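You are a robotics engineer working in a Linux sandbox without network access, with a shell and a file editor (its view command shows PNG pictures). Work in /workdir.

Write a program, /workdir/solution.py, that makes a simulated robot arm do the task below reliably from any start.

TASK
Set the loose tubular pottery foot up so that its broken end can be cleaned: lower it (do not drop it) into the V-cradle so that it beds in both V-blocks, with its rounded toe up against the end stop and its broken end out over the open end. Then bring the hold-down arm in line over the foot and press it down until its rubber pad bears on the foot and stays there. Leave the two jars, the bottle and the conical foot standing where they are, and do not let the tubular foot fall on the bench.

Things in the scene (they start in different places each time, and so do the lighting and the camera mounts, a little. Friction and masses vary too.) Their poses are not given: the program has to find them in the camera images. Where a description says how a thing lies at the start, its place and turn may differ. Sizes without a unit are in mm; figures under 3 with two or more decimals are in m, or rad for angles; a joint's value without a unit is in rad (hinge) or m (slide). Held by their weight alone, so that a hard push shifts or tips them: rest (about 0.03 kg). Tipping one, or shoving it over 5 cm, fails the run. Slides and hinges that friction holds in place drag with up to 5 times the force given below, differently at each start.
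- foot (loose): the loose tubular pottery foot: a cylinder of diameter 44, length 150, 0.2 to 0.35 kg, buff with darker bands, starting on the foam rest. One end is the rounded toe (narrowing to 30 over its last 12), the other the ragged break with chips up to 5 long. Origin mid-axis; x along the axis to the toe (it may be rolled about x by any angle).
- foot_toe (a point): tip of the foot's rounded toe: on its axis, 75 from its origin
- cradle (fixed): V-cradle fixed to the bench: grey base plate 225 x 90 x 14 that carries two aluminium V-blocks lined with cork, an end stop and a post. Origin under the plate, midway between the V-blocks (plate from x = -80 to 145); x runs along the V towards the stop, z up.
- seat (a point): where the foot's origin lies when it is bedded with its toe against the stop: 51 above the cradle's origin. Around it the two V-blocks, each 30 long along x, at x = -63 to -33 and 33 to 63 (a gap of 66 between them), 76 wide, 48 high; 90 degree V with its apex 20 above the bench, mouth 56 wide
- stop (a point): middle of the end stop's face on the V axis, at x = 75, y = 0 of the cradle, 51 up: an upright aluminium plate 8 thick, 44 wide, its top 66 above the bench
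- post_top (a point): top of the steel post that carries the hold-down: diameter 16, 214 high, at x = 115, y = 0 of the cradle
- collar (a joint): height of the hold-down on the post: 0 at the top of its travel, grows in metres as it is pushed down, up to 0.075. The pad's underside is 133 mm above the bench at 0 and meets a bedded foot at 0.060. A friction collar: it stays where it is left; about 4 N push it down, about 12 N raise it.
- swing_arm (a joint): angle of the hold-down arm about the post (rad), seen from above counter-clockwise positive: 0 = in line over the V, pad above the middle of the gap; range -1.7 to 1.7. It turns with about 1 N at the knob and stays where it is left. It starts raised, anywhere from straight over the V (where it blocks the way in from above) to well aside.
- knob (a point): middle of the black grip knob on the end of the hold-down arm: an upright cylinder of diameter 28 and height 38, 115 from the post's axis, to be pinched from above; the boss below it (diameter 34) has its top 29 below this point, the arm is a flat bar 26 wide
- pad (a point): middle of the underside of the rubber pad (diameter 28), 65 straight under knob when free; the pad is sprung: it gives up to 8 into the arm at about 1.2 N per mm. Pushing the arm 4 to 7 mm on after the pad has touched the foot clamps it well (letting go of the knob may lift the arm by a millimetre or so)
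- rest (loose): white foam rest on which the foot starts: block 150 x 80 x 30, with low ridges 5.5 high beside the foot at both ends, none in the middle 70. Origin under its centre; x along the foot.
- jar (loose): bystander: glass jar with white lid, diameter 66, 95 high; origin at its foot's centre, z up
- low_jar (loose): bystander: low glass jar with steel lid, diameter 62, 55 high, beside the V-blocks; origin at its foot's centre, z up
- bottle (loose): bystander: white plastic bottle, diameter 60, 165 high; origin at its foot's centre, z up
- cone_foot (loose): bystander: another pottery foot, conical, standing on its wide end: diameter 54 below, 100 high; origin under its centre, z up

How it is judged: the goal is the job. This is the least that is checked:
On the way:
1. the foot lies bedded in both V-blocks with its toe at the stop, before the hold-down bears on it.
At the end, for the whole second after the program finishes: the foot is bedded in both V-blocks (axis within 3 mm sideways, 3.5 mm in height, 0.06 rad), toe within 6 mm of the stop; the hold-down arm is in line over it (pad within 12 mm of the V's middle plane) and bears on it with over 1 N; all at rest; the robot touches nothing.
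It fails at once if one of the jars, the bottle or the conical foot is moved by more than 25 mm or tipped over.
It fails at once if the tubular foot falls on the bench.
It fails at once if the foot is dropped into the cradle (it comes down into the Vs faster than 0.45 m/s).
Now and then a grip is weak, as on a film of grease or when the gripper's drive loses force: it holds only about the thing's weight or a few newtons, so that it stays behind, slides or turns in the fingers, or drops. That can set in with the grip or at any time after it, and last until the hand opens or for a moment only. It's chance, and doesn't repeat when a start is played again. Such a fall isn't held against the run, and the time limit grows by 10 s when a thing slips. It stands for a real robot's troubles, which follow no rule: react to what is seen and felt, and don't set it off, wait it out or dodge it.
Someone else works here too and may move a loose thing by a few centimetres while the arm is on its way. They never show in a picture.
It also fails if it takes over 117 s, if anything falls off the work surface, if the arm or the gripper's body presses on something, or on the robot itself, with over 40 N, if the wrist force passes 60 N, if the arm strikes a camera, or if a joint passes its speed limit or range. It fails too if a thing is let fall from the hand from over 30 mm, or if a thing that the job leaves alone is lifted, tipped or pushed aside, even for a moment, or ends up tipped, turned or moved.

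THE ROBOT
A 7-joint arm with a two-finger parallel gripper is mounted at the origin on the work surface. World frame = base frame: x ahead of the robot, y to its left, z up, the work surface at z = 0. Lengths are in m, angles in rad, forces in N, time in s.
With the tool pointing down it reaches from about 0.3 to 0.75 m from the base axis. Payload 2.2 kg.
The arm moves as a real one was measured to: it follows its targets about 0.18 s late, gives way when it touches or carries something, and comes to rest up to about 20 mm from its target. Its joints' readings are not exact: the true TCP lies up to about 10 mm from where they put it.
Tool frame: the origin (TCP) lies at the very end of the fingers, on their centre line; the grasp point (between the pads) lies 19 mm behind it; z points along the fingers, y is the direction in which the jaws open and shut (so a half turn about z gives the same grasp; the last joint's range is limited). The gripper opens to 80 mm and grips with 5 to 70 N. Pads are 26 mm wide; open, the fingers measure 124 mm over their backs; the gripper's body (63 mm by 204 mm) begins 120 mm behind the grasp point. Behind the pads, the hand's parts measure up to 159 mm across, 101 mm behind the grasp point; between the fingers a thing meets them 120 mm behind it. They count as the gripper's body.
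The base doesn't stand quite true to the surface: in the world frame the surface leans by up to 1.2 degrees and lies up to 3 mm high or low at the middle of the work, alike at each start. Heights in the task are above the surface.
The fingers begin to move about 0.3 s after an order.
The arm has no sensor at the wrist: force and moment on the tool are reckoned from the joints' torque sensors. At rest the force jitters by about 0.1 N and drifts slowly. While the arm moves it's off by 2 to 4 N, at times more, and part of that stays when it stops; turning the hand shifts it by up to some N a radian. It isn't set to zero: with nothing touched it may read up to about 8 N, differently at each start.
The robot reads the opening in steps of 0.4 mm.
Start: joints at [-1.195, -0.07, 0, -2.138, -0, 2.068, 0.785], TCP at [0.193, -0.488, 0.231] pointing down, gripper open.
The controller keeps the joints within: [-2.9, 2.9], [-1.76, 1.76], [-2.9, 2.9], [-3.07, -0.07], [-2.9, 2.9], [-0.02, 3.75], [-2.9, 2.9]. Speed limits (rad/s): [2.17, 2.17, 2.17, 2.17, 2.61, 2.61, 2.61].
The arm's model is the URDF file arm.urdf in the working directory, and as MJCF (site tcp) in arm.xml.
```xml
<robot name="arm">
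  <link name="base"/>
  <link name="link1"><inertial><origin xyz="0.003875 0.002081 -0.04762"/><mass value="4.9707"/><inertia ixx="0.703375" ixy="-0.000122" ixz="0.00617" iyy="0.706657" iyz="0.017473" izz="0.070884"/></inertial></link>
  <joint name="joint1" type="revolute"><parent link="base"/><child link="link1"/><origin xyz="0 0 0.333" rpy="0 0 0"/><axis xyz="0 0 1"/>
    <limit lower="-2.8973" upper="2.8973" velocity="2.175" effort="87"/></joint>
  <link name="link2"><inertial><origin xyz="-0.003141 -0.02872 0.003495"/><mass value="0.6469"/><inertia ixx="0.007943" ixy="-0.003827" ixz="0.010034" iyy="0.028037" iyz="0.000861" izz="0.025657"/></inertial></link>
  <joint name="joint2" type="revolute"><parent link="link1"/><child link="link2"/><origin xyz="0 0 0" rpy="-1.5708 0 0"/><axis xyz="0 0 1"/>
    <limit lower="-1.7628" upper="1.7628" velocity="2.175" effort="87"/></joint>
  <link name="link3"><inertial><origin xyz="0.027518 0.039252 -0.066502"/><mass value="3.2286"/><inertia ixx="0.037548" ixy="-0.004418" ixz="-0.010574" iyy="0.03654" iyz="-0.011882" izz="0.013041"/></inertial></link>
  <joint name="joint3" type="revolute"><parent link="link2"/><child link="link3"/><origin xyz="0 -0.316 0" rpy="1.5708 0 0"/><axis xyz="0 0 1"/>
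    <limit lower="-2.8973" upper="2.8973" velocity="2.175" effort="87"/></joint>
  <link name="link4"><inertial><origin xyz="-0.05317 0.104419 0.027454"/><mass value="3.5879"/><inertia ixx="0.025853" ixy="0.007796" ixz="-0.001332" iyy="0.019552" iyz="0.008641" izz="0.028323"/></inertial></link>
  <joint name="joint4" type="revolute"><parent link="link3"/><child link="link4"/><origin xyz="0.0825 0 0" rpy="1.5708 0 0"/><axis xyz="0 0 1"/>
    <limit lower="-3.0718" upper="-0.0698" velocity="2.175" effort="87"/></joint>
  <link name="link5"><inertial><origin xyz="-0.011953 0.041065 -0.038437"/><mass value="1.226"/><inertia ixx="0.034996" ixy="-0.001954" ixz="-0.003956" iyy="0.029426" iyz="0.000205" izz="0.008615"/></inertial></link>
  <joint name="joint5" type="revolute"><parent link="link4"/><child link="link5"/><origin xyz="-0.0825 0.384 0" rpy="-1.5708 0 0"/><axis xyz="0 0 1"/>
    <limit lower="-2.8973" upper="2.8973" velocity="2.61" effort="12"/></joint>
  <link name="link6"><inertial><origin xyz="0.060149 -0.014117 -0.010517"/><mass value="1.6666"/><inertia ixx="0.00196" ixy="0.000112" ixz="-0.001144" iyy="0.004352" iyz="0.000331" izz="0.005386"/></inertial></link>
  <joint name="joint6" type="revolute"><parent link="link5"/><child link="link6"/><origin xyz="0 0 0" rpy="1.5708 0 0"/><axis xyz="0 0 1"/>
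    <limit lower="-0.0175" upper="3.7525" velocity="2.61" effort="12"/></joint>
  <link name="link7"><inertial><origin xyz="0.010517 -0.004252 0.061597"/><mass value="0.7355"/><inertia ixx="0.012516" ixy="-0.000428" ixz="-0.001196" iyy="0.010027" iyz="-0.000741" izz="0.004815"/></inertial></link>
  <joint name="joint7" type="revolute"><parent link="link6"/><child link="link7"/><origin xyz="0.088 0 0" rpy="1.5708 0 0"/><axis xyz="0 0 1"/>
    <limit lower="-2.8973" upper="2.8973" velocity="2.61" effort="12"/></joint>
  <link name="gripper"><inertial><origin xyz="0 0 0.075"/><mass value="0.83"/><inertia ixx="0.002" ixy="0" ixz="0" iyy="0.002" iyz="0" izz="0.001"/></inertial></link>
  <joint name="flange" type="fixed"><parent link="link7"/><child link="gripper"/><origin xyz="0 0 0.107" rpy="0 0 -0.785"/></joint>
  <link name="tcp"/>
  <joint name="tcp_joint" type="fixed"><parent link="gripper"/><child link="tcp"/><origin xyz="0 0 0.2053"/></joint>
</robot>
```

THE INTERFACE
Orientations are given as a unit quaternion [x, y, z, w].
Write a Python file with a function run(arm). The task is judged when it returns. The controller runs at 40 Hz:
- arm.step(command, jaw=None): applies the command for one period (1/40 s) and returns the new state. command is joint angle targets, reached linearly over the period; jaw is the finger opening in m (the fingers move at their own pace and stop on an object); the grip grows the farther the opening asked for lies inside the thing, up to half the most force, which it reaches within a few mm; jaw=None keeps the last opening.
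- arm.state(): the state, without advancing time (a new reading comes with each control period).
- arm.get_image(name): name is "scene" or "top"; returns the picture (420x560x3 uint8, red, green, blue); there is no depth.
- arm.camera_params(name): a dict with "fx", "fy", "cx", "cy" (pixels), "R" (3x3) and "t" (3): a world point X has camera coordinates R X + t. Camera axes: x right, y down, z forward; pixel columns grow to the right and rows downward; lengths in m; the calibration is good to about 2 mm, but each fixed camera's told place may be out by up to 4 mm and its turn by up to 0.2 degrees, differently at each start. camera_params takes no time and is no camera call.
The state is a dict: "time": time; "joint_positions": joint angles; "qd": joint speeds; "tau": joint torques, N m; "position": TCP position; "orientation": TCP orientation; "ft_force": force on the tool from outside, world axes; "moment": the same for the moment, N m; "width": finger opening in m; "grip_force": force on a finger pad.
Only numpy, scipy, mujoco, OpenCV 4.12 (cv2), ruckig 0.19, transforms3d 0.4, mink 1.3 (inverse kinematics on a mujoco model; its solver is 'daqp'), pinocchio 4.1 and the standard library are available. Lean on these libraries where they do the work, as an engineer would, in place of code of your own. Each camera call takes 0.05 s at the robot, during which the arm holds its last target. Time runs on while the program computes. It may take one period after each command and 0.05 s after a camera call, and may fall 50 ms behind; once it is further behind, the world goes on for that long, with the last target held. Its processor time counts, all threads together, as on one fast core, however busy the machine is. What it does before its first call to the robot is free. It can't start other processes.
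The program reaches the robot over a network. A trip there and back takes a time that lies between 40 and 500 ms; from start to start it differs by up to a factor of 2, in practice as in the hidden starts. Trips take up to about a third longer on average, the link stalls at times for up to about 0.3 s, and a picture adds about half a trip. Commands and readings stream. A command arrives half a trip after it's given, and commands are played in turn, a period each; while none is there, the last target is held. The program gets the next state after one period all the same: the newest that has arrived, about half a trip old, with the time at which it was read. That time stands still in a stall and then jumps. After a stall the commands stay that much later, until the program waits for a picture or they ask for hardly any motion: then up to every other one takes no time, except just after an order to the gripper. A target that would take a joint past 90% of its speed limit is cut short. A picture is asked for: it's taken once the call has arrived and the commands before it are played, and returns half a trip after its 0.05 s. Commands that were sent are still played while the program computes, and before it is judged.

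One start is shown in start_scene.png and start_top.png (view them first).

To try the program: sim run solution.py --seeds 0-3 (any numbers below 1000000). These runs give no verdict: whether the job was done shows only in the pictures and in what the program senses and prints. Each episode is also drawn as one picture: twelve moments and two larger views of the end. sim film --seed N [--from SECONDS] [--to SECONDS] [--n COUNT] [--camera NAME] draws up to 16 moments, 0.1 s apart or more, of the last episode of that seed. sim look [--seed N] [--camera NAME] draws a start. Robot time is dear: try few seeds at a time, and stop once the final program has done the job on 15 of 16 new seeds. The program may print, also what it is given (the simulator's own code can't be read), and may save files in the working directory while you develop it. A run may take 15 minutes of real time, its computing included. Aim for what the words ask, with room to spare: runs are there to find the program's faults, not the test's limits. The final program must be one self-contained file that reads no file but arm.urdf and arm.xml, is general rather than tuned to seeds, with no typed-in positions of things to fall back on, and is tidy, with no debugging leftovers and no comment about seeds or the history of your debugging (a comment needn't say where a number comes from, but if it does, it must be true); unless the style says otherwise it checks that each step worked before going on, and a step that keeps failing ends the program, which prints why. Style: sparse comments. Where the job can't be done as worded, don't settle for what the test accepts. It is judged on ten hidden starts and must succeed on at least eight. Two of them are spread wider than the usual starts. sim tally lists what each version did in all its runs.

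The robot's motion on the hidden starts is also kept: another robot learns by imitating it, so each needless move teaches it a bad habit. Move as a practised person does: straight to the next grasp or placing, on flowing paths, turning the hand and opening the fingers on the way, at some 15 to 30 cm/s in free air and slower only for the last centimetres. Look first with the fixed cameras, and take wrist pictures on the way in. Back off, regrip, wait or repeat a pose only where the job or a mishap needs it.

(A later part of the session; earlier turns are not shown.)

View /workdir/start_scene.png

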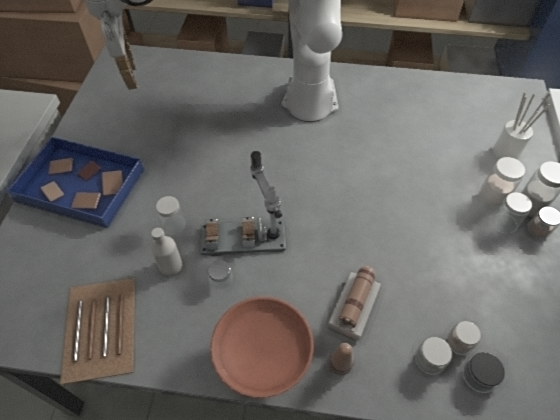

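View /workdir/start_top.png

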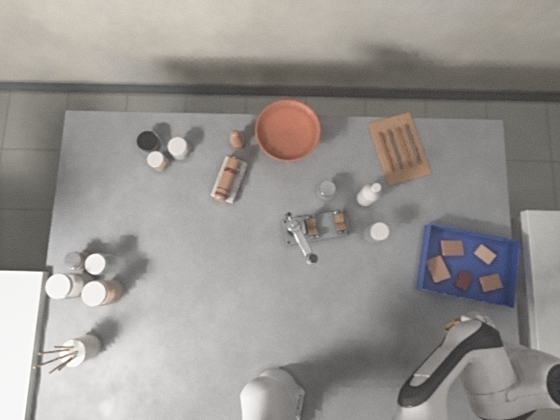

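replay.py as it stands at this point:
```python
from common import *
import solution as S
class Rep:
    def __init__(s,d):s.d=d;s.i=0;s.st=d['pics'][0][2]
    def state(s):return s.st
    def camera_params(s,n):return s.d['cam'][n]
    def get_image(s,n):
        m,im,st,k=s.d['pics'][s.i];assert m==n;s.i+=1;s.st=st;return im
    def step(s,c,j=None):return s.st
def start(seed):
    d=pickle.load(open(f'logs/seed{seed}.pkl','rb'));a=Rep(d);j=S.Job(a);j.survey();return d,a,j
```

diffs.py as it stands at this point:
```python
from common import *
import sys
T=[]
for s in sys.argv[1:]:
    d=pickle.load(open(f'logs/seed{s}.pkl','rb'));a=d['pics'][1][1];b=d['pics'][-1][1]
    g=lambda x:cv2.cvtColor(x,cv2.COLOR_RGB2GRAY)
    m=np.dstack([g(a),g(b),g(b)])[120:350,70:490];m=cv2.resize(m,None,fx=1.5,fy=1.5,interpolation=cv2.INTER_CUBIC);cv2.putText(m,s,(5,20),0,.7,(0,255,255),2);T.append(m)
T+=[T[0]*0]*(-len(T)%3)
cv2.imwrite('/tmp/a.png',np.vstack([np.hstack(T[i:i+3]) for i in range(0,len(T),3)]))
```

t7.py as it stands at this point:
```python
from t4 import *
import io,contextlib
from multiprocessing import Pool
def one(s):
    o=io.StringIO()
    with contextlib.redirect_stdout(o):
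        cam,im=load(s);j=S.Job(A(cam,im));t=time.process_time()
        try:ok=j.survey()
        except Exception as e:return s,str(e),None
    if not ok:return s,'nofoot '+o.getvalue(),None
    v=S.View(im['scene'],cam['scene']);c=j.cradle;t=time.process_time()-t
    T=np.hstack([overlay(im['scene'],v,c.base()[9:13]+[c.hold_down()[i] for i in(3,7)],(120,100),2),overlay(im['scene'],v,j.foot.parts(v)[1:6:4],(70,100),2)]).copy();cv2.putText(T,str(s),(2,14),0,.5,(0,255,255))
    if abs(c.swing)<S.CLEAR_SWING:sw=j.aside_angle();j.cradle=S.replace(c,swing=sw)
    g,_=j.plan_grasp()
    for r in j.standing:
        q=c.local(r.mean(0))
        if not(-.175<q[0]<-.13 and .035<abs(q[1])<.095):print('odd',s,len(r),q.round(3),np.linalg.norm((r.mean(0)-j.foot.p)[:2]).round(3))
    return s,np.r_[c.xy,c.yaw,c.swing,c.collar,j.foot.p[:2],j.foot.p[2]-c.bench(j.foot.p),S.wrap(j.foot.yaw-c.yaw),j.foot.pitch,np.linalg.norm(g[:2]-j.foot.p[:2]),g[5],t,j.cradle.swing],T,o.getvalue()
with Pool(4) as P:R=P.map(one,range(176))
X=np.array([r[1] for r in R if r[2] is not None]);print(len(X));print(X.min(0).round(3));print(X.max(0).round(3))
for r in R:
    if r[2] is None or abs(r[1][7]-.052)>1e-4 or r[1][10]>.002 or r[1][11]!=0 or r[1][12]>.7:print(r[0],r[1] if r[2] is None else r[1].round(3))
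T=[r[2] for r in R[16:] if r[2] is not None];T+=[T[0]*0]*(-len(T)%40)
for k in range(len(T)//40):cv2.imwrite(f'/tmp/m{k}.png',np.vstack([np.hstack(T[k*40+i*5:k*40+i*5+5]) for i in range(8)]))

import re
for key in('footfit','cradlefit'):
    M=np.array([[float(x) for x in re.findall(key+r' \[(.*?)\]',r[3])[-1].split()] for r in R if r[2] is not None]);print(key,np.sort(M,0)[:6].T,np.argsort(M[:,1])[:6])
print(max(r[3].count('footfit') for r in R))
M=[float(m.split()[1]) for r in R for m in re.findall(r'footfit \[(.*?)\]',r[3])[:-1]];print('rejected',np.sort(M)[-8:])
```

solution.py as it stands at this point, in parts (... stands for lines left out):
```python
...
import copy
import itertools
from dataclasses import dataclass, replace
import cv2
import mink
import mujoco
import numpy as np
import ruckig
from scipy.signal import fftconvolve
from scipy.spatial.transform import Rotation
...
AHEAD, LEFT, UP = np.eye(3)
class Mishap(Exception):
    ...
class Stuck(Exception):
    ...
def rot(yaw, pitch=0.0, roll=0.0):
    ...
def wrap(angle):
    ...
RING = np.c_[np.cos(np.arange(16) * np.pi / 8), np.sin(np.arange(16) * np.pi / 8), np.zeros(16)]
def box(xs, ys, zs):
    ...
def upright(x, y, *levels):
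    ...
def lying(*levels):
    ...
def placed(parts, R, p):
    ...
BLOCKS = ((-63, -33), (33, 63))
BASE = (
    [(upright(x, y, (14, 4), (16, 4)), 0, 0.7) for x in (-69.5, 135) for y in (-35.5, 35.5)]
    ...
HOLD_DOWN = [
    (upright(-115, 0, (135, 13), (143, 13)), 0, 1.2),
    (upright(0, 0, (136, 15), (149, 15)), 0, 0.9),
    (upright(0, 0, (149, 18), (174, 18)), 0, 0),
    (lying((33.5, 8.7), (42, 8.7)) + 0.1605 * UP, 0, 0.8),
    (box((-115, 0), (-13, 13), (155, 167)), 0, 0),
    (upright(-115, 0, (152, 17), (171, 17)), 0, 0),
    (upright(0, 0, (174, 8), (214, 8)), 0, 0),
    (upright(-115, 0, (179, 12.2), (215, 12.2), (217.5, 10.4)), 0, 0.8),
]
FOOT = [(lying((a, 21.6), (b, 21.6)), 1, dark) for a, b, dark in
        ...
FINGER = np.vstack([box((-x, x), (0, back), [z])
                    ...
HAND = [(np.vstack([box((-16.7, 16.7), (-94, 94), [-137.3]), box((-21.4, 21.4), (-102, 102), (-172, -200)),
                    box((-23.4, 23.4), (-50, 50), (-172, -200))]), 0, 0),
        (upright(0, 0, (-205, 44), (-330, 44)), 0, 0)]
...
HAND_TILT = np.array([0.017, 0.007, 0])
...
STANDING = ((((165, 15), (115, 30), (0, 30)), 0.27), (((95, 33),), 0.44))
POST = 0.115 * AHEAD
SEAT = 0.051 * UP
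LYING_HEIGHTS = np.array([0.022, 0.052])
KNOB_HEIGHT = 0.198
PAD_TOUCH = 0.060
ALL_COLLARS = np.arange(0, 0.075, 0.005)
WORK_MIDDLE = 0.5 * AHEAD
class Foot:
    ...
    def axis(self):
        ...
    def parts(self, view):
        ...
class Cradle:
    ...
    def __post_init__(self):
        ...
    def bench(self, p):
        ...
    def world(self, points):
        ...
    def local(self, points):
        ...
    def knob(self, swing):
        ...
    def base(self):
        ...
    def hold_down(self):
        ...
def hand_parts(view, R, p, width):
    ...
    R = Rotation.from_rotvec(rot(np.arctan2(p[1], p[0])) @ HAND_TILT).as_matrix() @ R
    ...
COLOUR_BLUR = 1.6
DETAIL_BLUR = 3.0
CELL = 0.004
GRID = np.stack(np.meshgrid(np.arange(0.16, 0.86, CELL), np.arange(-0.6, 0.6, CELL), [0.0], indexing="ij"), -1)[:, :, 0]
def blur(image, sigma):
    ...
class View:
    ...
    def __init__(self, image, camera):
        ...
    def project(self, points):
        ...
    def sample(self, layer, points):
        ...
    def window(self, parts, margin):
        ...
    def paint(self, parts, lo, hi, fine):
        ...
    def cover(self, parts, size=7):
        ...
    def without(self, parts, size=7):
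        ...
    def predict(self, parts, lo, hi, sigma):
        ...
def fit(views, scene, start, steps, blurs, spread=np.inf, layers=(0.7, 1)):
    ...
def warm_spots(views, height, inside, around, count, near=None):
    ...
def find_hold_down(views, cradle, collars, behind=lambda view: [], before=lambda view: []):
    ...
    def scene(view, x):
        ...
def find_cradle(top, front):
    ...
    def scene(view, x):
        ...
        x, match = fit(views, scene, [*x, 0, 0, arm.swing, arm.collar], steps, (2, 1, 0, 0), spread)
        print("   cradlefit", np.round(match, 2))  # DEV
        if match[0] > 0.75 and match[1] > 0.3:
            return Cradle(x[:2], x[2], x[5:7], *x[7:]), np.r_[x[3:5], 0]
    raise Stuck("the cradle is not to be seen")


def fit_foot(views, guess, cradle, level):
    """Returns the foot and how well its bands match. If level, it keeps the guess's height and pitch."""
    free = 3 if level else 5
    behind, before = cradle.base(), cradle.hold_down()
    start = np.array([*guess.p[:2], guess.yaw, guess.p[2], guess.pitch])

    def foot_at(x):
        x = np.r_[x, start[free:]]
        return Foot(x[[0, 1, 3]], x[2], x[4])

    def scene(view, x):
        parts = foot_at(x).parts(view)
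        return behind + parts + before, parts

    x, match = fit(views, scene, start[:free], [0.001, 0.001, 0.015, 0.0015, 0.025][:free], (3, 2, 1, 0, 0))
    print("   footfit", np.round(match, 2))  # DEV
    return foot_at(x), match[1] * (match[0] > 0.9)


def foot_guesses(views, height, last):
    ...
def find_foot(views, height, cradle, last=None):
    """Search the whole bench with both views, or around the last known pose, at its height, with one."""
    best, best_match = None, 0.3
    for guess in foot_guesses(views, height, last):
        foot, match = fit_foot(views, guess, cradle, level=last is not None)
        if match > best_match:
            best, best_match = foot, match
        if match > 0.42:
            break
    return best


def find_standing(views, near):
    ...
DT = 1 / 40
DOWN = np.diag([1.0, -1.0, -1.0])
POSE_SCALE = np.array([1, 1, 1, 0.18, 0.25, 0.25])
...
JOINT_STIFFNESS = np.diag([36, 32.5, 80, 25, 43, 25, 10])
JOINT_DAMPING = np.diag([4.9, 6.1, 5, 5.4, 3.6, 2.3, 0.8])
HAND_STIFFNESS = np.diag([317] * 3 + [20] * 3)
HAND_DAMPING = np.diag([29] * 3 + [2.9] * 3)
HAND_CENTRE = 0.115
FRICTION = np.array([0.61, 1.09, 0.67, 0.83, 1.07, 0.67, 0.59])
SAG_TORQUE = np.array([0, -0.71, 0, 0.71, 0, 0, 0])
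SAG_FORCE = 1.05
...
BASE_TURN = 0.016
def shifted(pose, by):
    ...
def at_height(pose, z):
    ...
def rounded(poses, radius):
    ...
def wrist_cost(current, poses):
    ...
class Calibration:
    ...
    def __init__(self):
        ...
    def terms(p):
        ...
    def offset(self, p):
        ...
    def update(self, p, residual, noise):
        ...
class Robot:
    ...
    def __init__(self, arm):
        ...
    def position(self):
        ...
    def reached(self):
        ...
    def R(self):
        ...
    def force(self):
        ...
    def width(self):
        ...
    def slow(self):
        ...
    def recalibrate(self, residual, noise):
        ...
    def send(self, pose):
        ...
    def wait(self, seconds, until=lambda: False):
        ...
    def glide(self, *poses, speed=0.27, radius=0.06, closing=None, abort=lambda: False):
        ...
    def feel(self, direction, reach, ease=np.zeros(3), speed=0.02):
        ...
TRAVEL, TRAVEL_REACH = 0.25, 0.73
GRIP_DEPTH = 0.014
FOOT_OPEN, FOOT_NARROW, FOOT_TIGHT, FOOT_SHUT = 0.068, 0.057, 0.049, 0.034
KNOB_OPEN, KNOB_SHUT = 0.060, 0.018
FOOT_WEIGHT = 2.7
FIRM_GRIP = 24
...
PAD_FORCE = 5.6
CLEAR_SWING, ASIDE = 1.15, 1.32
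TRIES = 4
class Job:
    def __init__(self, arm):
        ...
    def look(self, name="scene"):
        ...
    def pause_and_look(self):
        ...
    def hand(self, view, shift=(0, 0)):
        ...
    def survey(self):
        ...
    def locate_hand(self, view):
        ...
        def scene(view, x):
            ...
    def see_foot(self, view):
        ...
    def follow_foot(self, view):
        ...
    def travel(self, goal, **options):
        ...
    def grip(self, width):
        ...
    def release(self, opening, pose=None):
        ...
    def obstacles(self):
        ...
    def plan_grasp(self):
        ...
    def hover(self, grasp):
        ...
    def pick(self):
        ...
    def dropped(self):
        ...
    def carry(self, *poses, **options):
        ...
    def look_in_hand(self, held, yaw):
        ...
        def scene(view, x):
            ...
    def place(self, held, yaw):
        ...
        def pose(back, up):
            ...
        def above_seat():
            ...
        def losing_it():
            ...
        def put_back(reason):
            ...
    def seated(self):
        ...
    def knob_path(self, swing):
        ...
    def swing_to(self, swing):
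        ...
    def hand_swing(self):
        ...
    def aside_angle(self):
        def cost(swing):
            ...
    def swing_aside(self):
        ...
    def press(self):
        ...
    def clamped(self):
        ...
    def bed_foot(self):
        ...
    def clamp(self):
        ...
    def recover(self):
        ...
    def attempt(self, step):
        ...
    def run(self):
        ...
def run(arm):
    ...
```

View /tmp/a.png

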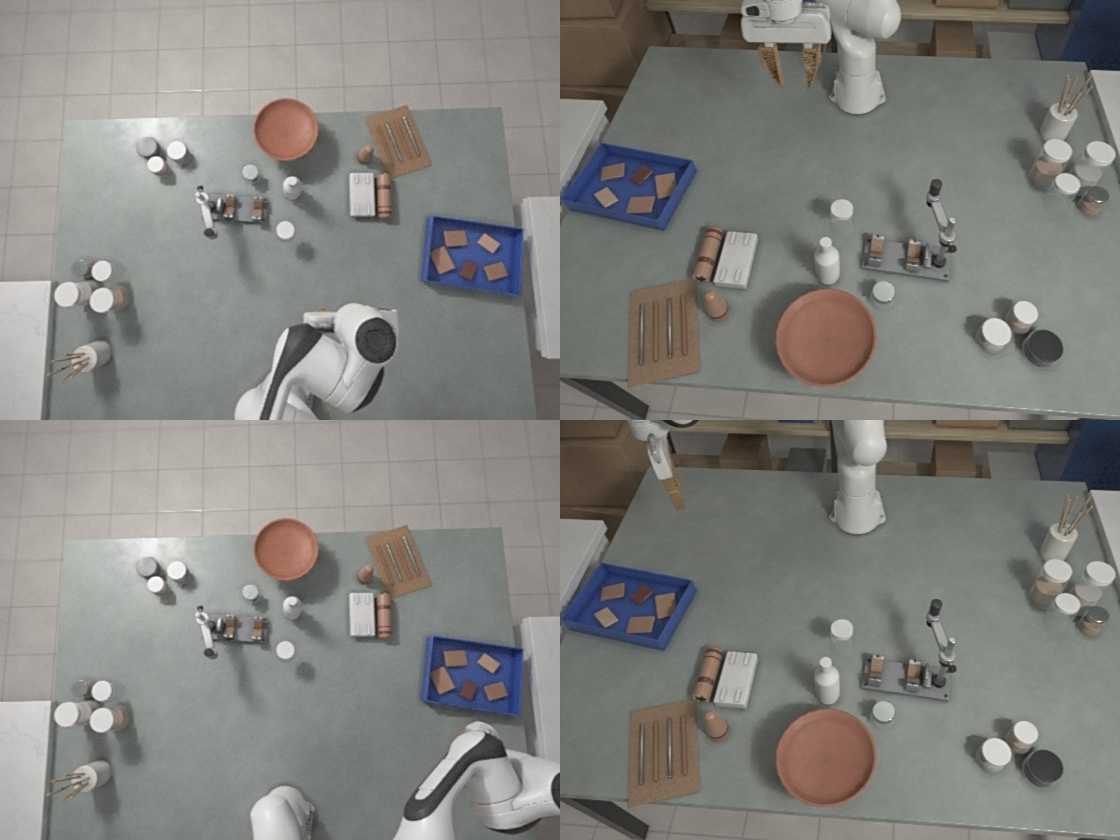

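```bash
cd /workdir && cat > t9.py <<'E'
from replay import *
d,a,j=start(16)
print('cone/foot',j.foot)
a.i=3;j.clutter=0
top,front=j.look('top'),j.look()
for h in (.04,.022):
  for p,y in S.warm_spots([top,front],h,lambda x, y: (x < 0.075) & (y < 0.021), lambda x, y: (x < 0.085) & (y < 0.04),6):print(h,p,y)
for g in S.foot_guesses([top,front],.04,None):
    print(g);print(S.fit_foot([top,front],g,j.cradle,False))
E
python t9.py 2>&1 | head -70
```

```text
   cradlefit [0.98 0.55]
   footfit [0.99 0.11]
   footfit [0.99 0.65]
survey [ 0.5989  0.1337 -0.0004] 1.477 [-0.014 -0.014] -1.224 0.0143 Foot(p=array([ 0.62918291, -0.27645697,  0.05762449]), yaw=3.124414895855915, pitch=0.0)
cone/foot Foot(p=array([ 0.62918291, -0.27645697,  0.05762449]), yaw=3.124414895855915, pitch=0.0)
0.04 [ 0.624 -0.344  0.04 ] 0.0
0.04 [ 0.596 -0.344  0.04 ] 0.0
0.04 [ 0.652 -0.348  0.04 ] 3.010692959690218
0.04 [ 0.34 -0.52  0.04] 1.3089969389957472
0.04 [ 0.68  -0.352  0.04 ] 2.8797932657906435
0.04 [ 0.332 -0.564  0.04 ] 1.4398966328953218
0.022 [ 0.624 -0.348  0.022] 0.0
0.022 [ 0.596 -0.348  0.022] 0.0
0.022 [ 0.648 -0.356  0.022] 3.010692959690218
0.022 [ 0.536 -0.556  0.022] 1.5707963267948966
0.022 [ 0.676 -0.36   0.022] 2.8797932657906435
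0.022 [ 0.492 -0.496  0.022] 2.8797932657906435
Foot(p=array([ 0.624, -0.344,  0.04 ]), yaw=0.0, pitch=0.0)
   footfit [ 0.98 -0.08]
(Foot(p=array([ 0.62949174, -0.34821607,  0.02657074]), yaw=0.011616903890864196, pitch=-0.1333081495872943), -0.07964848354458809)
Foot(p=array([ 0.624, -0.344,  0.04 ]), yaw=3.141592653589793, pitch=0.0)
   footfit [0.97 0.22]
(Foot(p=array([ 0.62596603, -0.34795628,  0.02750458]), yaw=3.1122524550370696, pitch=0.023922888259273842), 0.2195199951529503)
Foot(p=array([ 0.604, -0.344,  0.04 ]), yaw=0.0, pitch=0.0)
   footfit [ 0.97 -0.04]
(Foot(p=array([ 0.62814263, -0.34728857,  0.02848104]), yaw=0.02177585086132239, pitch=-0.15281123543913247), -0.04493318498134613)
Foot(p=array([ 0.644, -0.344,  0.04 ]), yaw=3.141592653589793, pitch=0.0)
   footfit [0.97 0.11]
(Foot(p=array([ 0.62760544, -0.34706386,  0.03039393]), yaw=3.0976821957882312, pitch=0.02123669537884329), 0.11048660054802895)
Foot(p=array([ 0.644, -0.344,  0.04 ]), yaw=0.0, pitch=0.0)
   footfit [ 0.97 -0.13]
(Foot(p=array([ 0.63417011, -0.34900091,  0.02587682]), yaw=-0.06389167230897656, pitch=0.04614466140561584), -0.13243629410862923)
Foot(p=array([ 0.604, -0.344,  0.04 ]), yaw=3.141592653589793, pitch=0.0)
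   footfit [0.97 0.16]
(Foot(p=array([ 0.62615543, -0.34714143,  0.02932169]), yaw=3.131450033717646, pitch=0.0715887485003232), 0.1584881991147995)
Foot(p=array([ 0.596, -0.344,  0.04 ]), yaw=0.0, pitch=0.0)
   footfit [ 0.97 -0.03]
(Foot(p=array([ 0.62762979, -0.34648221,  0.03024378]), yaw=0.014885849555086894, pitch=-0.12881605510075173), -0.02742557879537344)
Foot(p=array([ 0.596, -0.344,  0.04 ]), yaw=3.141592653589793, pitch=0.0)
   footfit [ 0.97 -0.1 ]
(Foot(p=array([ 0.62288446, -0.34326143,  0.03868824]), yaw=3.1817302293359733, pitch=0.1990023631046462), -0.10131525597535074)
Foot(p=array([ 0.576, -0.344,  0.04 ]), yaw=0.0, pitch=0.0)
   footfit [ 0.92 -0.03]
(Foot(p=array([ 0.61276808, -0.34377608,  0.03651985]), yaw=0.03439043094191482, pitch=-0.15986225412982552), -0.02834411710500717)
Foot(p=array([ 0.616, -0.344,  0.04 ]), yaw=3.141592653589793, pitch=0.0)
   footfit [0.97 0.21]
(Foot(p=array([ 0.62609509, -0.34775278,  0.02786925]), yaw=3.116800805577626, pitch=0.03605004457707137), 0.2092476263642311)
Foot(p=array([ 0.616, -0.344,  0.04 ]), yaw=0.0, pitch=0.0)
   footfit [ 0.97 -0.07]
(Foot(p=array([ 0.6290893 , -0.34799211,  0.02685165]), yaw=0.014060818585788257, pitch=-0.1417999026779106), -0.06675449945032597)
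Foot(p=array([ 0.576, -0.344,  0.04 ]), yaw=3.141592653589793, pitch=0.0)
   footfit [ 0.93 -0.06]
(Foot(p=array([ 0.61132407, -0.34329838,  0.03785528]), yaw=3.1687430913712618, pitch=0.15660425999810204), -0.05701508931815624)
Foot(p=array([ 0.652, -0.348,  0.04 ]), yaw=3.010692959690218, pitch=0.0)
   footfit [ 0.92 -0.07]
(Foot(p=array([ 0.6434954 , -0.34840248,  0.03111392]), yaw=2.9410406474433346, pitch=-0.25071466424128447), -0.07327095419168472)
Foot(p=array([ 0.652, -0.348,  0.04 ]), yaw=6.152285613280011, pitch=0.0)
   footfit [ 0.95 -0.05]
(Foot(p=array([ 0.64125007, -0.34852297,  0.03022745]), yaw=6.112690632830187, pitch=0.2547938487484661), -0.051915944553911686)
Foot(p=array([ 0.6718289 , -0.35061052,  0.04      ]), yaw=3.010692959690218, pitch=0.0)
   footfit [0.88 0.06]
(Foot(p=array([ 0.67058087, -0.35326187,  0.03250782]), yaw=2.887001002611137, pitch=-0.07010491880389781), 0.0)
Foot(p=array([ 0.6321711 , -0.34538948,  0.04      ]), yaw=6.152285613280011, pitch=0.0)
   footfit [ 0.97 -0.13]
(Foot(p=array([ 0.63128829, -0.34836001,  0.02713008]), yaw=6.269818402590538, pitch=-0.08559645150502405), -0.1326242871582508)
Foot(p=array([ 0.6321711 , -0.34538948,  0.04      ]), yaw=3.010692959690218, pitch=0.0)
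   footfit [0.97 0.22]
(Foot(p=array([ 0.62601645, -0.34811842,  0.02751329]), yaw=3.1032047809513728, pitch=0.017509842205231274), 0.21793588250875473)
Foot(p=array([ 0.6718289 , -0.35061052,  0.04      ]), yaw=6.152285613280011, pitch=0.0)
   footfit [ 0.88 -0.06]
```

```bash
cd /workdir && cat > t9.py <<'E'
from replay import *
d,a,j=start(16)
a.i=3;j.clutter=0
top,front=j.look('top'),j.look()
g=next(x for i,x in enumerate(S.foot_guesses([top,front],.04,None)) if i==1)
for k in range(5):
    g,m=S.fit_foot([top,front],g,j.cradle,False);print(g,m,j.cradle.bench(g.p))
T=[]
for v,i in((top,3),(front,4)):
    im=d['pics'][i][1]
    S.fit_foot([v],g,j.cradle,True)
    T.append(overlay(im,v,g.parts(v),(70,100),5))
    c=v.project(g.p);T.append(np.uint8(np.clip(128+300*cv2.resize(cv2.getRectSubPix(v.detail,(70,100),tuple(map(float,c))),None,fx=5,fy=5),0,255))[...,None].repeat(3,2))
cv2.imwrite('/tmp/a.png',np.hstack(T))
E
python t9.py 2>&1 | head -70
```

View /tmp/a.png

```text
   cradlefit [0.98 0.55]
   footfit [0.99 0.11]
   footfit [0.99 0.65]
survey [ 0.5989  0.1337 -0.0004] 1.477 [-0.014 -0.014] -1.224 0.0143 Foot(p=array([ 0.62918291, -0.27645697,  0.05762449]), yaw=3.124414895855915, pitch=0.0)
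   footfit [0.97 0.22]
Foot(p=array([ 0.62596603, -0.34795628,  0.02750458]), yaw=3.1122524550370696, pitch=0.023922888259273842) 0.2195199951529503 0.006554160277783983
   footfit [0.97 0.22]
Foot(p=array([ 0.62596648, -0.34803885,  0.02747497]), yaw=3.1113574248003344, pitch=0.02452358874022519) 0.21946223825216293 0.006555293697695538
   footfit [0.97 0.22]
Foot(p=array([ 0.62609068, -0.34795192,  0.02763451]), yaw=3.1101656990016147, pitch=0.02416175103907249) 0.2202785462141037 0.006555887547632107
   footfit [0.97 0.22]
Foot(p=array([ 0.62603601, -0.34799978,  0.02757476]), yaw=3.1104083793553263, pitch=0.024591295798058972) 0.21952469646930695 0.006555757036242045
   footfit [0.97 0.22]
Foot(p=array([ 0.62605437, -0.34799856,  0.02755604]), yaw=3.1098914390418693, pitch=0.02379676391499548) 0.22078187763690948 0.006556003563358442
   footfit [0.96 0.18]
   footfit [0.98 0.25]
Traceback (most recent call last):
  File "/workdir/t9.py", line 14, in <module>
    cv2.imwrite('/tmp/a.png',np.hstack(T))
                             ~~~~~~~~~^^^
ValueError: all the input array dimensions except for the concatenation axis must match exactly, but along dimension 0, the array at index 0 has size 505 and the array at index 1 has size 500
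```

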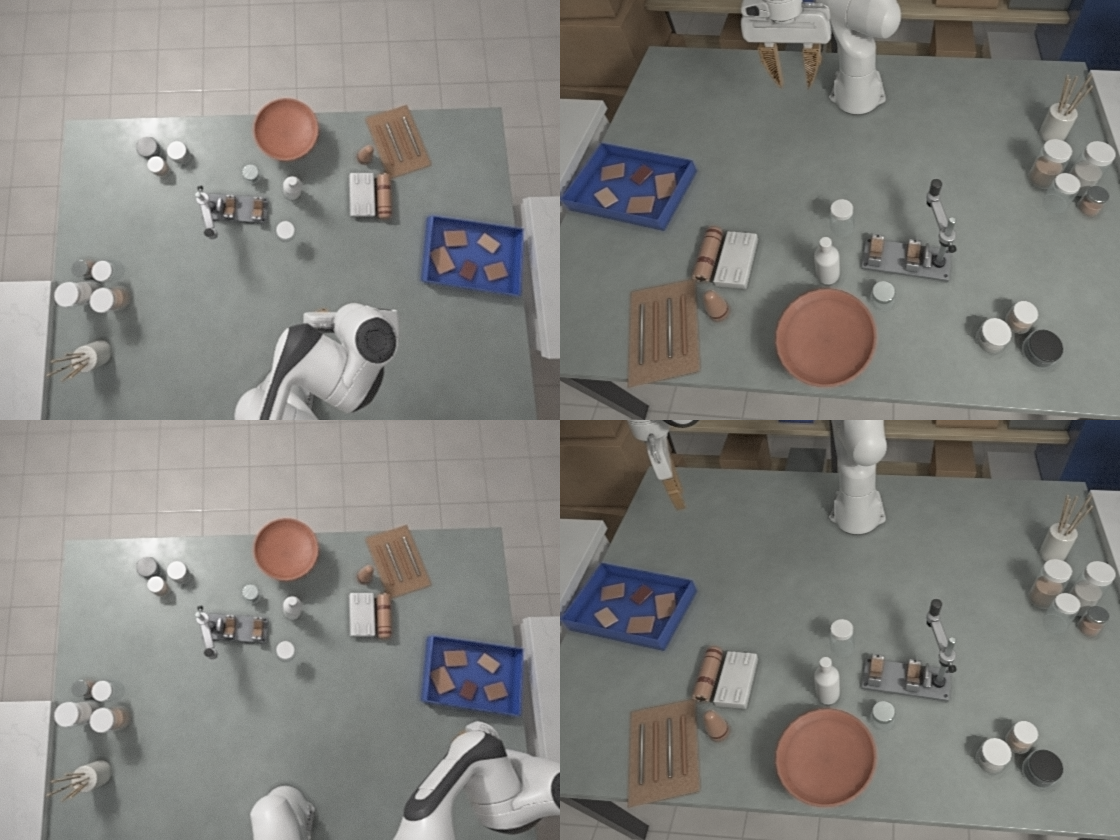

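```bash
cd /workdir && sed -i 's/np.hstack(T))/np.hstack([t[:500,:350] for t in T]))/' t9.py && python t9.py >/dev/null 2>&1
```

View /tmp/a.png

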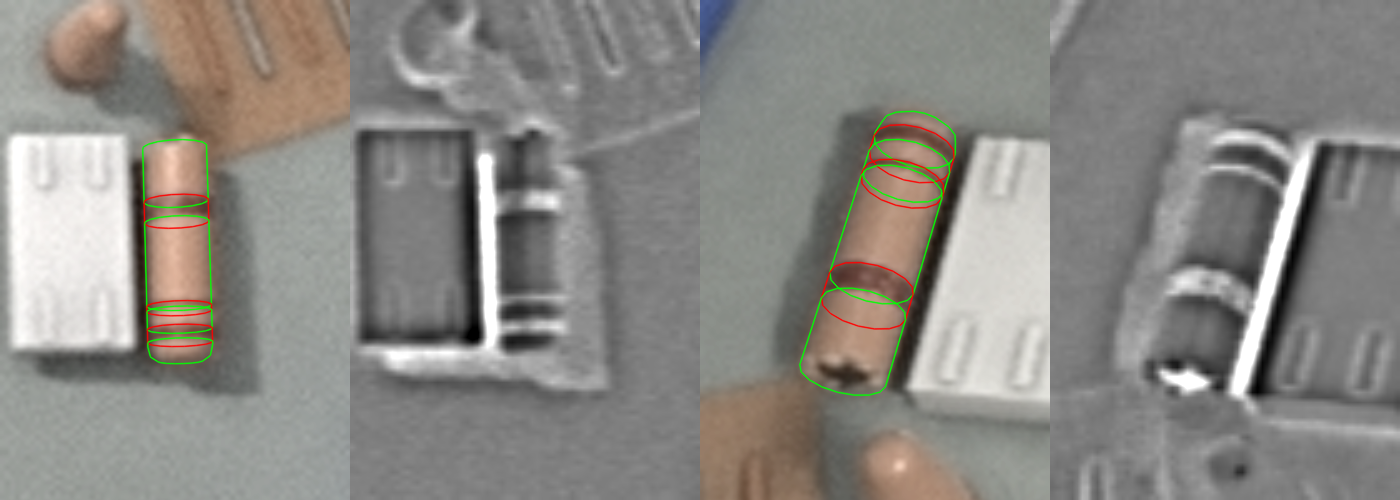

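```bash
cd /workdir && cp solution.py /tmp/sol_before.py && python - <<'E'
s=open('solution.py').read()
s=s.replace('''def fit_foot(views, guess, cradle, level):
''','''def band_match(view, foot):
    """Correlation between the foot's bands and the darkness of the side that faces the camera."""
    along = np.arange(-60, 67) / 1000
    bands = sum(dark * (along >= points[:, 0].min()) * (along < points[:, 0].max()) for points, _, dark in FOOT)
    side = np.cross(view.eye - foot.p, foot.axis)
    side /= np.linalg.norm(side)
    normals = [np.cos(a) * np.cross(foot.axis, side) + np.sin(a) * side for a in (-0.5, -0.25, 0, 0.25, 0.5)]
    points = foot.p + 0.0216 * np.array(normals)[:, None] + along[:, None] * foot.axis
    weight = np.clip(view.sample(view.trust, points), 1e-6, 1)
    model, seen = ((layer - np.average(layer, 1, weight)[:, None]) * weight
                   for layer in (blur(np.tile(bands, (5, 1)), 1.5), view.sample(view.dark, points)))
    return np.vdot(model, seen) / np.sqrt(np.vdot(model, model) * np.vdot(seen, seen) + 1e-3)


def fit_foot(views, guess, cradle, level):
''')
s=s.replace('''    print("   footfit", np.round(match, 2))  # DEV
    return foot_at(x), match[1] * (match[0] > 0.9)
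''','''    foot = foot_at(x)
    bands = np.mean([band_match(view.without(before, 3), foot) for view in views])
    print("   footfit", np.round([*match, bands], 2))  # DEV
    return foot, match[1] * (match[0] > 0.9)
''')
open('solution.py','w').write(s)
E
cat t4.py | head -30; cat t8.py; ls logs
cat > t10.py <<'E'
from t4 import *
import io,contextlib,re
from multiprocessing import Pool
def one(s):
    o=io.StringIO()
    with contextlib.redirect_stdout(o):
        cam,im=load(s);j=S.Job(A(cam,im));j.survey();f=j.foot;j.clutter=0
        V=[j.look('top'),j.look()];out=[]
        for g in S.foot_guesses(V,.04,None):
            g,m=S.fit_foot(V,g,j.cradle,False)
            out.append([s,np.linalg.norm(g.p-f.p),abs(S.wrap(g.yaw-f.yaw)),*[float(x) for x in re.findall(r'footfit \[(.*?)\]',o.getvalue())[-1].split()]])
    return out
with Pool(4) as P:R=np.vstack(P.map(one,range(0,176,3)))
np.save('/tmp/R.npy',R)
good=(R[:,1]<.003)&(R[:,2]<.05);bad=(R[:,1]>.007)|(R[:,2]>.15)
np.set_printoptions(suppress=True,precision=3)
print(good.sum(),np.percentile(R[good][:,3:],[0,5,50],axis=0))
B=R[bad];print(B[np.argsort(-B[:,5])[:12]])
E
python t10.py; python t9.py | tail -8
```

```text
from common import *
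import solution as S,time,sys
from fake import Fake
class A(Fake):
    def __init__(s,cam,im):super().__init__();s.cam,s.im=cam,im
    def get_image(s,n):return s.im[n]
    def camera_params(s,n):return s.cam[n]
if __name__=='__main__':
  for s in range(16):
    j=S.Job(A(*load(s)));t=time.process_time();print(s,end=' ');j.survey();print('   ',round(time.process_time()-t,2),np.round(j.top_shift*1e3,1),round((j.foot.p[2]-j.cradle.bench(j.foot.p))*1e3,1),np.round(j.plan_grasp()[0]-np.r_[j.foot.p,0,0,0],3),j.aside_angle())
from t4 import *
import io,contextlib
from multiprocessing import Pool
G=S.GRID
def disc(r):
    u=np.hypot(*np.meshgrid(*[np.arange(-14,15)*S.CELL]*2));k=np.float32(r(u));return k/k.sum()
def one(s):
    with contextlib.redirect_stdout(io.StringIO()):
        cam,im=load(s);j=S.Job(A(cam,im));j.survey();V=[j.look('top'),j.look()]
    t=time.time();out=[]
    for v in V:
        g=S.blur(v.dark,.7);v.gx,v.gy=cv2.Sobel(g,-1,1,0),cv2.Sobel(g,-1,0,1)
    u,w=np.meshgrid(*[np.arange(-12,13)*S.CELL]*2,indexing='ij');rr=np.hypot(u,w)+1e-9
    def ring(z,r):
        k=np.exp(-((rr-r)/.003)**2);k/=k.sum();o=[]
        for v in V:
            a=v.sample(v.dark,G+z*S.UP);gx,gy=cv2.Sobel(a,-1,0,1),cv2.Sobel(a,-1,1,0);n=np.hypot(gx,gy)+.15
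            c,sn=(gx*gx-gy*gy)/n/n,2*gx*gy/n/n
            o.append(cv2.filter2D(c,-1,np.float32(k*(u*u-w*w)/rr**2))+cv2.filter2D(sn,-1,np.float32(k*2*u*w/rr**2)))
        return o[0]+o[1]
    near=np.linalg.norm(G-j.cradle.p,axis=-1)<.27
    for sc in(ring(.165,.015)+ring(0,.03)*.7+ring(.115,.03)*.7,ring(.095,.033),ring(.055,.031)):
        sc=sc*near;i=np.unravel_index(sc.argmax(),sc.shape);out.append(np.r_[j.cradle.local(G[i])[:2],((G[i]-j.foot.p)@S.rot(j.foot.yaw))[:2],sc[i]])
    return np.r_[np.concatenate(out),time.time()-t]
with Pool(4) as P:R=np.array(P.map(one,range(176)))
for k,n in enumerate(('bottle','jar','low')):
    X=R[:,5*k:5*k+5];print(n,np.percentile(X[:,[0,1,4]],[0,2,10,50,90,98,100],axis=0).T.round(3))
    room=np.maximum(abs(X[:,2])-.032,abs(X[:,3])-.08);i=np.argsort(room)[:5];print(i,X[i,2:4].round(3).tolist())
print(R[:,-1].mean())
e1_1799213819.857.pkl
e2_1799214467.710.pkl
e2_1799214467.749.pkl
e2_1799214467.924.pkl
e2_1799214468.162.pkl
seed0.pkl
seed1.pkl
seed10.pkl
seed11.pkl
seed12.pkl
seed13.pkl
seed14.pkl
seed16.pkl
seed164.pkl
seed17.pkl
seed18.pkl
seed2.pkl
seed3.pkl
seed4.pkl
seed5.pkl
seed53.pkl
seed6.pkl
seed7.pkl
seed8.pkl
seed9.pkl
seed92.pkl
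296 [[0.97  0.07  0.7  ]
 [0.98  0.398 0.89 ]
 [0.99  0.62  0.96 ]]
[[ 30.      0.01    0.006   0.97    0.38    0.74 ]
 [114.      0.024   3.132   0.9     0.5     0.72 ]
 [105.      0.023   3.122   0.89    0.49    0.7  ]
 [129.      0.021   3.109   0.9     0.44    0.69 ]
 [ 66.      0.021   3.125   0.9     0.41    0.69 ]
 [ 15.      0.022   3.101   0.9     0.43    0.68 ]
 [ 93.      0.022   3.125   0.9     0.4     0.68 ]
 [ 21.      0.014   0.038   0.98    0.38    0.67 ]
 [ 84.      0.021   3.105   0.9     0.37    0.66 ]
 [141.      0.022   3.14    0.9     0.43    0.65 ]
 [  0.      0.022   3.141   0.9     0.47    0.64 ]
 [ 33.      0.02    3.099   0.91    0.33    0.64 ]]
   footfit [0.97 0.22 0.95]
Foot(p=array([ 0.62609068, -0.34795192,  0.02763451]), yaw=3.1101656990016147, pitch=0.02416175103907249) 0.2202785462141037 0.006555887547632107
   footfit [0.97 0.22 0.95]
Foot(p=array([ 0.62603601, -0.34799978,  0.02757476]), yaw=3.1104083793553263, pitch=0.024591295798058972) 0.21952469646930695 0.006555757036242045
   footfit [0.97 0.22 0.95]
Foot(p=array([ 0.62605437, -0.34799856,  0.02755604]), yaw=3.1098914390418693, pitch=0.02379676391499548) 0.22078187763690948 0.006556003563358442
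   footfit [0.96 0.18 0.93]
   footfit [0.98 0.25 0.97]
```

```bash
cd /workdir && python - <<'E'
s=open('solution.py').read()
s=s.replace('''    return foot, match[1] * (match[0] > 0.9)
''','''    return foot, bands - 2 * (1 - match[0])
''')
s=s.replace('''"""Returns the foot and how well its bands match. If level, it keeps the guess's height and pitch."""''','''"""Returns the foot and how well its outline and bands match. If level, it keeps the guess's height and pitch."""''')
s=s.replace('''    best, best_match = None, 0.3
    for guess in foot_guesses(views, height, last):
        foot, match = fit_foot(views, guess, cradle, level=last is not None)
        if match > best_match:
            best, best_match = foot, match
        if match > 0.42:
            break
    return best
''','''    best, best_match = None, 0.6
    for guess in foot_guesses(views, height, last):
        foot, match = fit_foot(views, guess, cradle, level=last is not None)
        if match > 0.4 and np.linalg.norm((foot.p - guess.p)[:2]) > 0.005:
            foot, match = fit_foot(views, foot, cradle, level=last is not None)
        if match > best_match:
            best, best_match = foot, match
        if match > 0.8:
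            break
    return best
''')
open('solution.py','w').write(s)
E
cat > t11.py <<'E'
from replay import *
import io,contextlib,re
np.set_printoptions(suppress=True,precision=3)
for s in (1,3,4,5,6,7,8,9,10,11,12,13,14,17,18,53,92,164):
  with contextlib.redirect_stdout(io.StringIO()):d,a,j=start(s)
  f0=j.foot;c0=j.cradle;row=[]
  for i,(n,im,st,k) in enumerate(d['pics']):
    if k==0 or n!='scene':continue
    a.i=i;v=j.look();j.robot.calibration.x=d['log'][k-1][3]
    if .038<st['width']<.048:continue
    o=io.StringIO()
    with contextlib.redirect_stdout(o):
      j.cradle=S.find_hold_down([v],c0,S.ALL_COLLARS,before=j.hand)
      for f in(f0,S.Foot(c0.world(S.SEAT),c0.yaw)):
        w=v.without(j.hand(v),13).without(j.cradle.hold_down(),3)
        g,m=S.fit_foot([w],f,j.cradle,True)
        if m>.3:row.append((round(st['time']),'rest' if f is f0 else 'seat',round(float(m),2),round(float(np.linalg.norm(g.p-f.p))*1e3,1)))
  print(s,row)
E
python t11.py
```

```text
1 [(6, 'rest', 0.96, 0.8), (13, 'rest', 0.95, 0.9), (24, 'seat', 0.94, 0.7), (34, 'seat', 0.88, 1.5)]
3 [(6, 'rest', 0.89, 0.8), (13, 'rest', 0.97, 0.7), (19, 'rest', 0.96, 1.5), (22, 'rest', 0.96, 1.5), (33, 'seat', 0.84, 1.5), (42, 'seat', 0.76, 3.7)]
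4 [(5, 'rest', 0.95, 0.9), (12, 'rest', 0.96, 1.1), (23, 'seat', 0.86, 1.0), (34, 'seat', 0.77, 1.8)]
5 [(6, 'rest', 0.97, 0.5), (14, 'rest', 0.97, 0.7), (26, 'seat', 0.95, 0.6), (37, 'seat', 0.89, 1.1)]
6 [(5, 'rest', 0.94, 0.4), (12, 'rest', 0.9, 0.6), (23, 'seat', 0.89, 0.7), (33, 'seat', 0.87, 1.4)]
7 [(6, 'rest', 0.8, 2.1), (14, 'rest', 0.93, 2.0), (25, 'seat', 0.79, 1.2), (34, 'seat', 0.75, 1.4)]
8 [(5, 'rest', 0.95, 0.4), (12, 'rest', 0.95, 0.8), (23, 'seat', 0.86, 0.6), (32, 'seat', 0.77, 1.4)]
9 [(6, 'rest', 0.92, 1.5), (14, 'rest', 0.91, 1.2), (27, 'seat', 0.96, 0.8), (37, 'seat', 0.84, 1.0)]
10 [(4, 'rest', 0.93, 0.7), (11, 'rest', 0.85, 1.4), (22, 'seat', 0.76, 1.3), (33, 'seat', 0.77, 2.1)]
11 [(5, 'rest', 0.95, 0.3), (12, 'rest', 0.96, 0.4), (23, 'seat', 0.89, 1.2), (33, 'seat', 0.91, 1.9)]
12 [(6, 'rest', 0.89, 1.6), (14, 'rest', 0.87, 1.9), (25, 'seat', 0.55, 1.9), (36, 'seat', 0.93, 3.6)]
13 [(6, 'rest', 0.96, 1.0), (12, 'rest', 0.97, 1.1), (24, 'seat', 0.92, 0.5), (34, 'seat', 0.83, 1.0)]
14 [(6, 'rest', 0.9, 0.3), (13, 'rest', 0.87, 0.7), (24, 'seat', 0.69, 0.9), (34, 'seat', 0.87, 1.3)]
17 [(5, 'rest', 0.93, 0.4), (12, 'rest', 0.87, 0.7), (28, 'seat', 0.81, 0.8), (38, 'seat', 0.74, 1.6)]
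18 [(6, 'rest', 0.97, 1.2), (14, 'rest', 0.96, 0.9), (28, 'seat', 0.9, 1.0), (39, 'seat', 0.91, 2.1)]
53 [(5, 'rest', 0.97, 1.9), (7, 'rest', 0.97, 1.9), (11, 'rest', 0.96, 1.3), (14, 'rest', 0.94, 1.8), (27, 'seat', 0.94, 11.7), (30, 'seat', 0.93, 11.7), (33, 'seat', 0.96, 11.3), (43, 'seat', 0.91, 1.1), (54, 'seat', 0.86, 1.8)]
92 [(6, 'rest', 0.89, 2.1), (14, 'rest', 0.97, 1.9), (28, 'rest', 0.97, 22.7), (28, 'rest', 0.97, 22.8), (40, 'seat', 0.77, 1.6), (50, 'seat', 0.68, 2.1)]
164 [(5, 'rest', 0.95, 0.3), (12, 'rest', 0.93, 0.4), (23, 'seat', 0.85, 0.8), (31, 'seat', 0.92, 1.2), (34, 'seat', 0.92, 1.2), (43, 'seat', 0.86, 1.5)]
```

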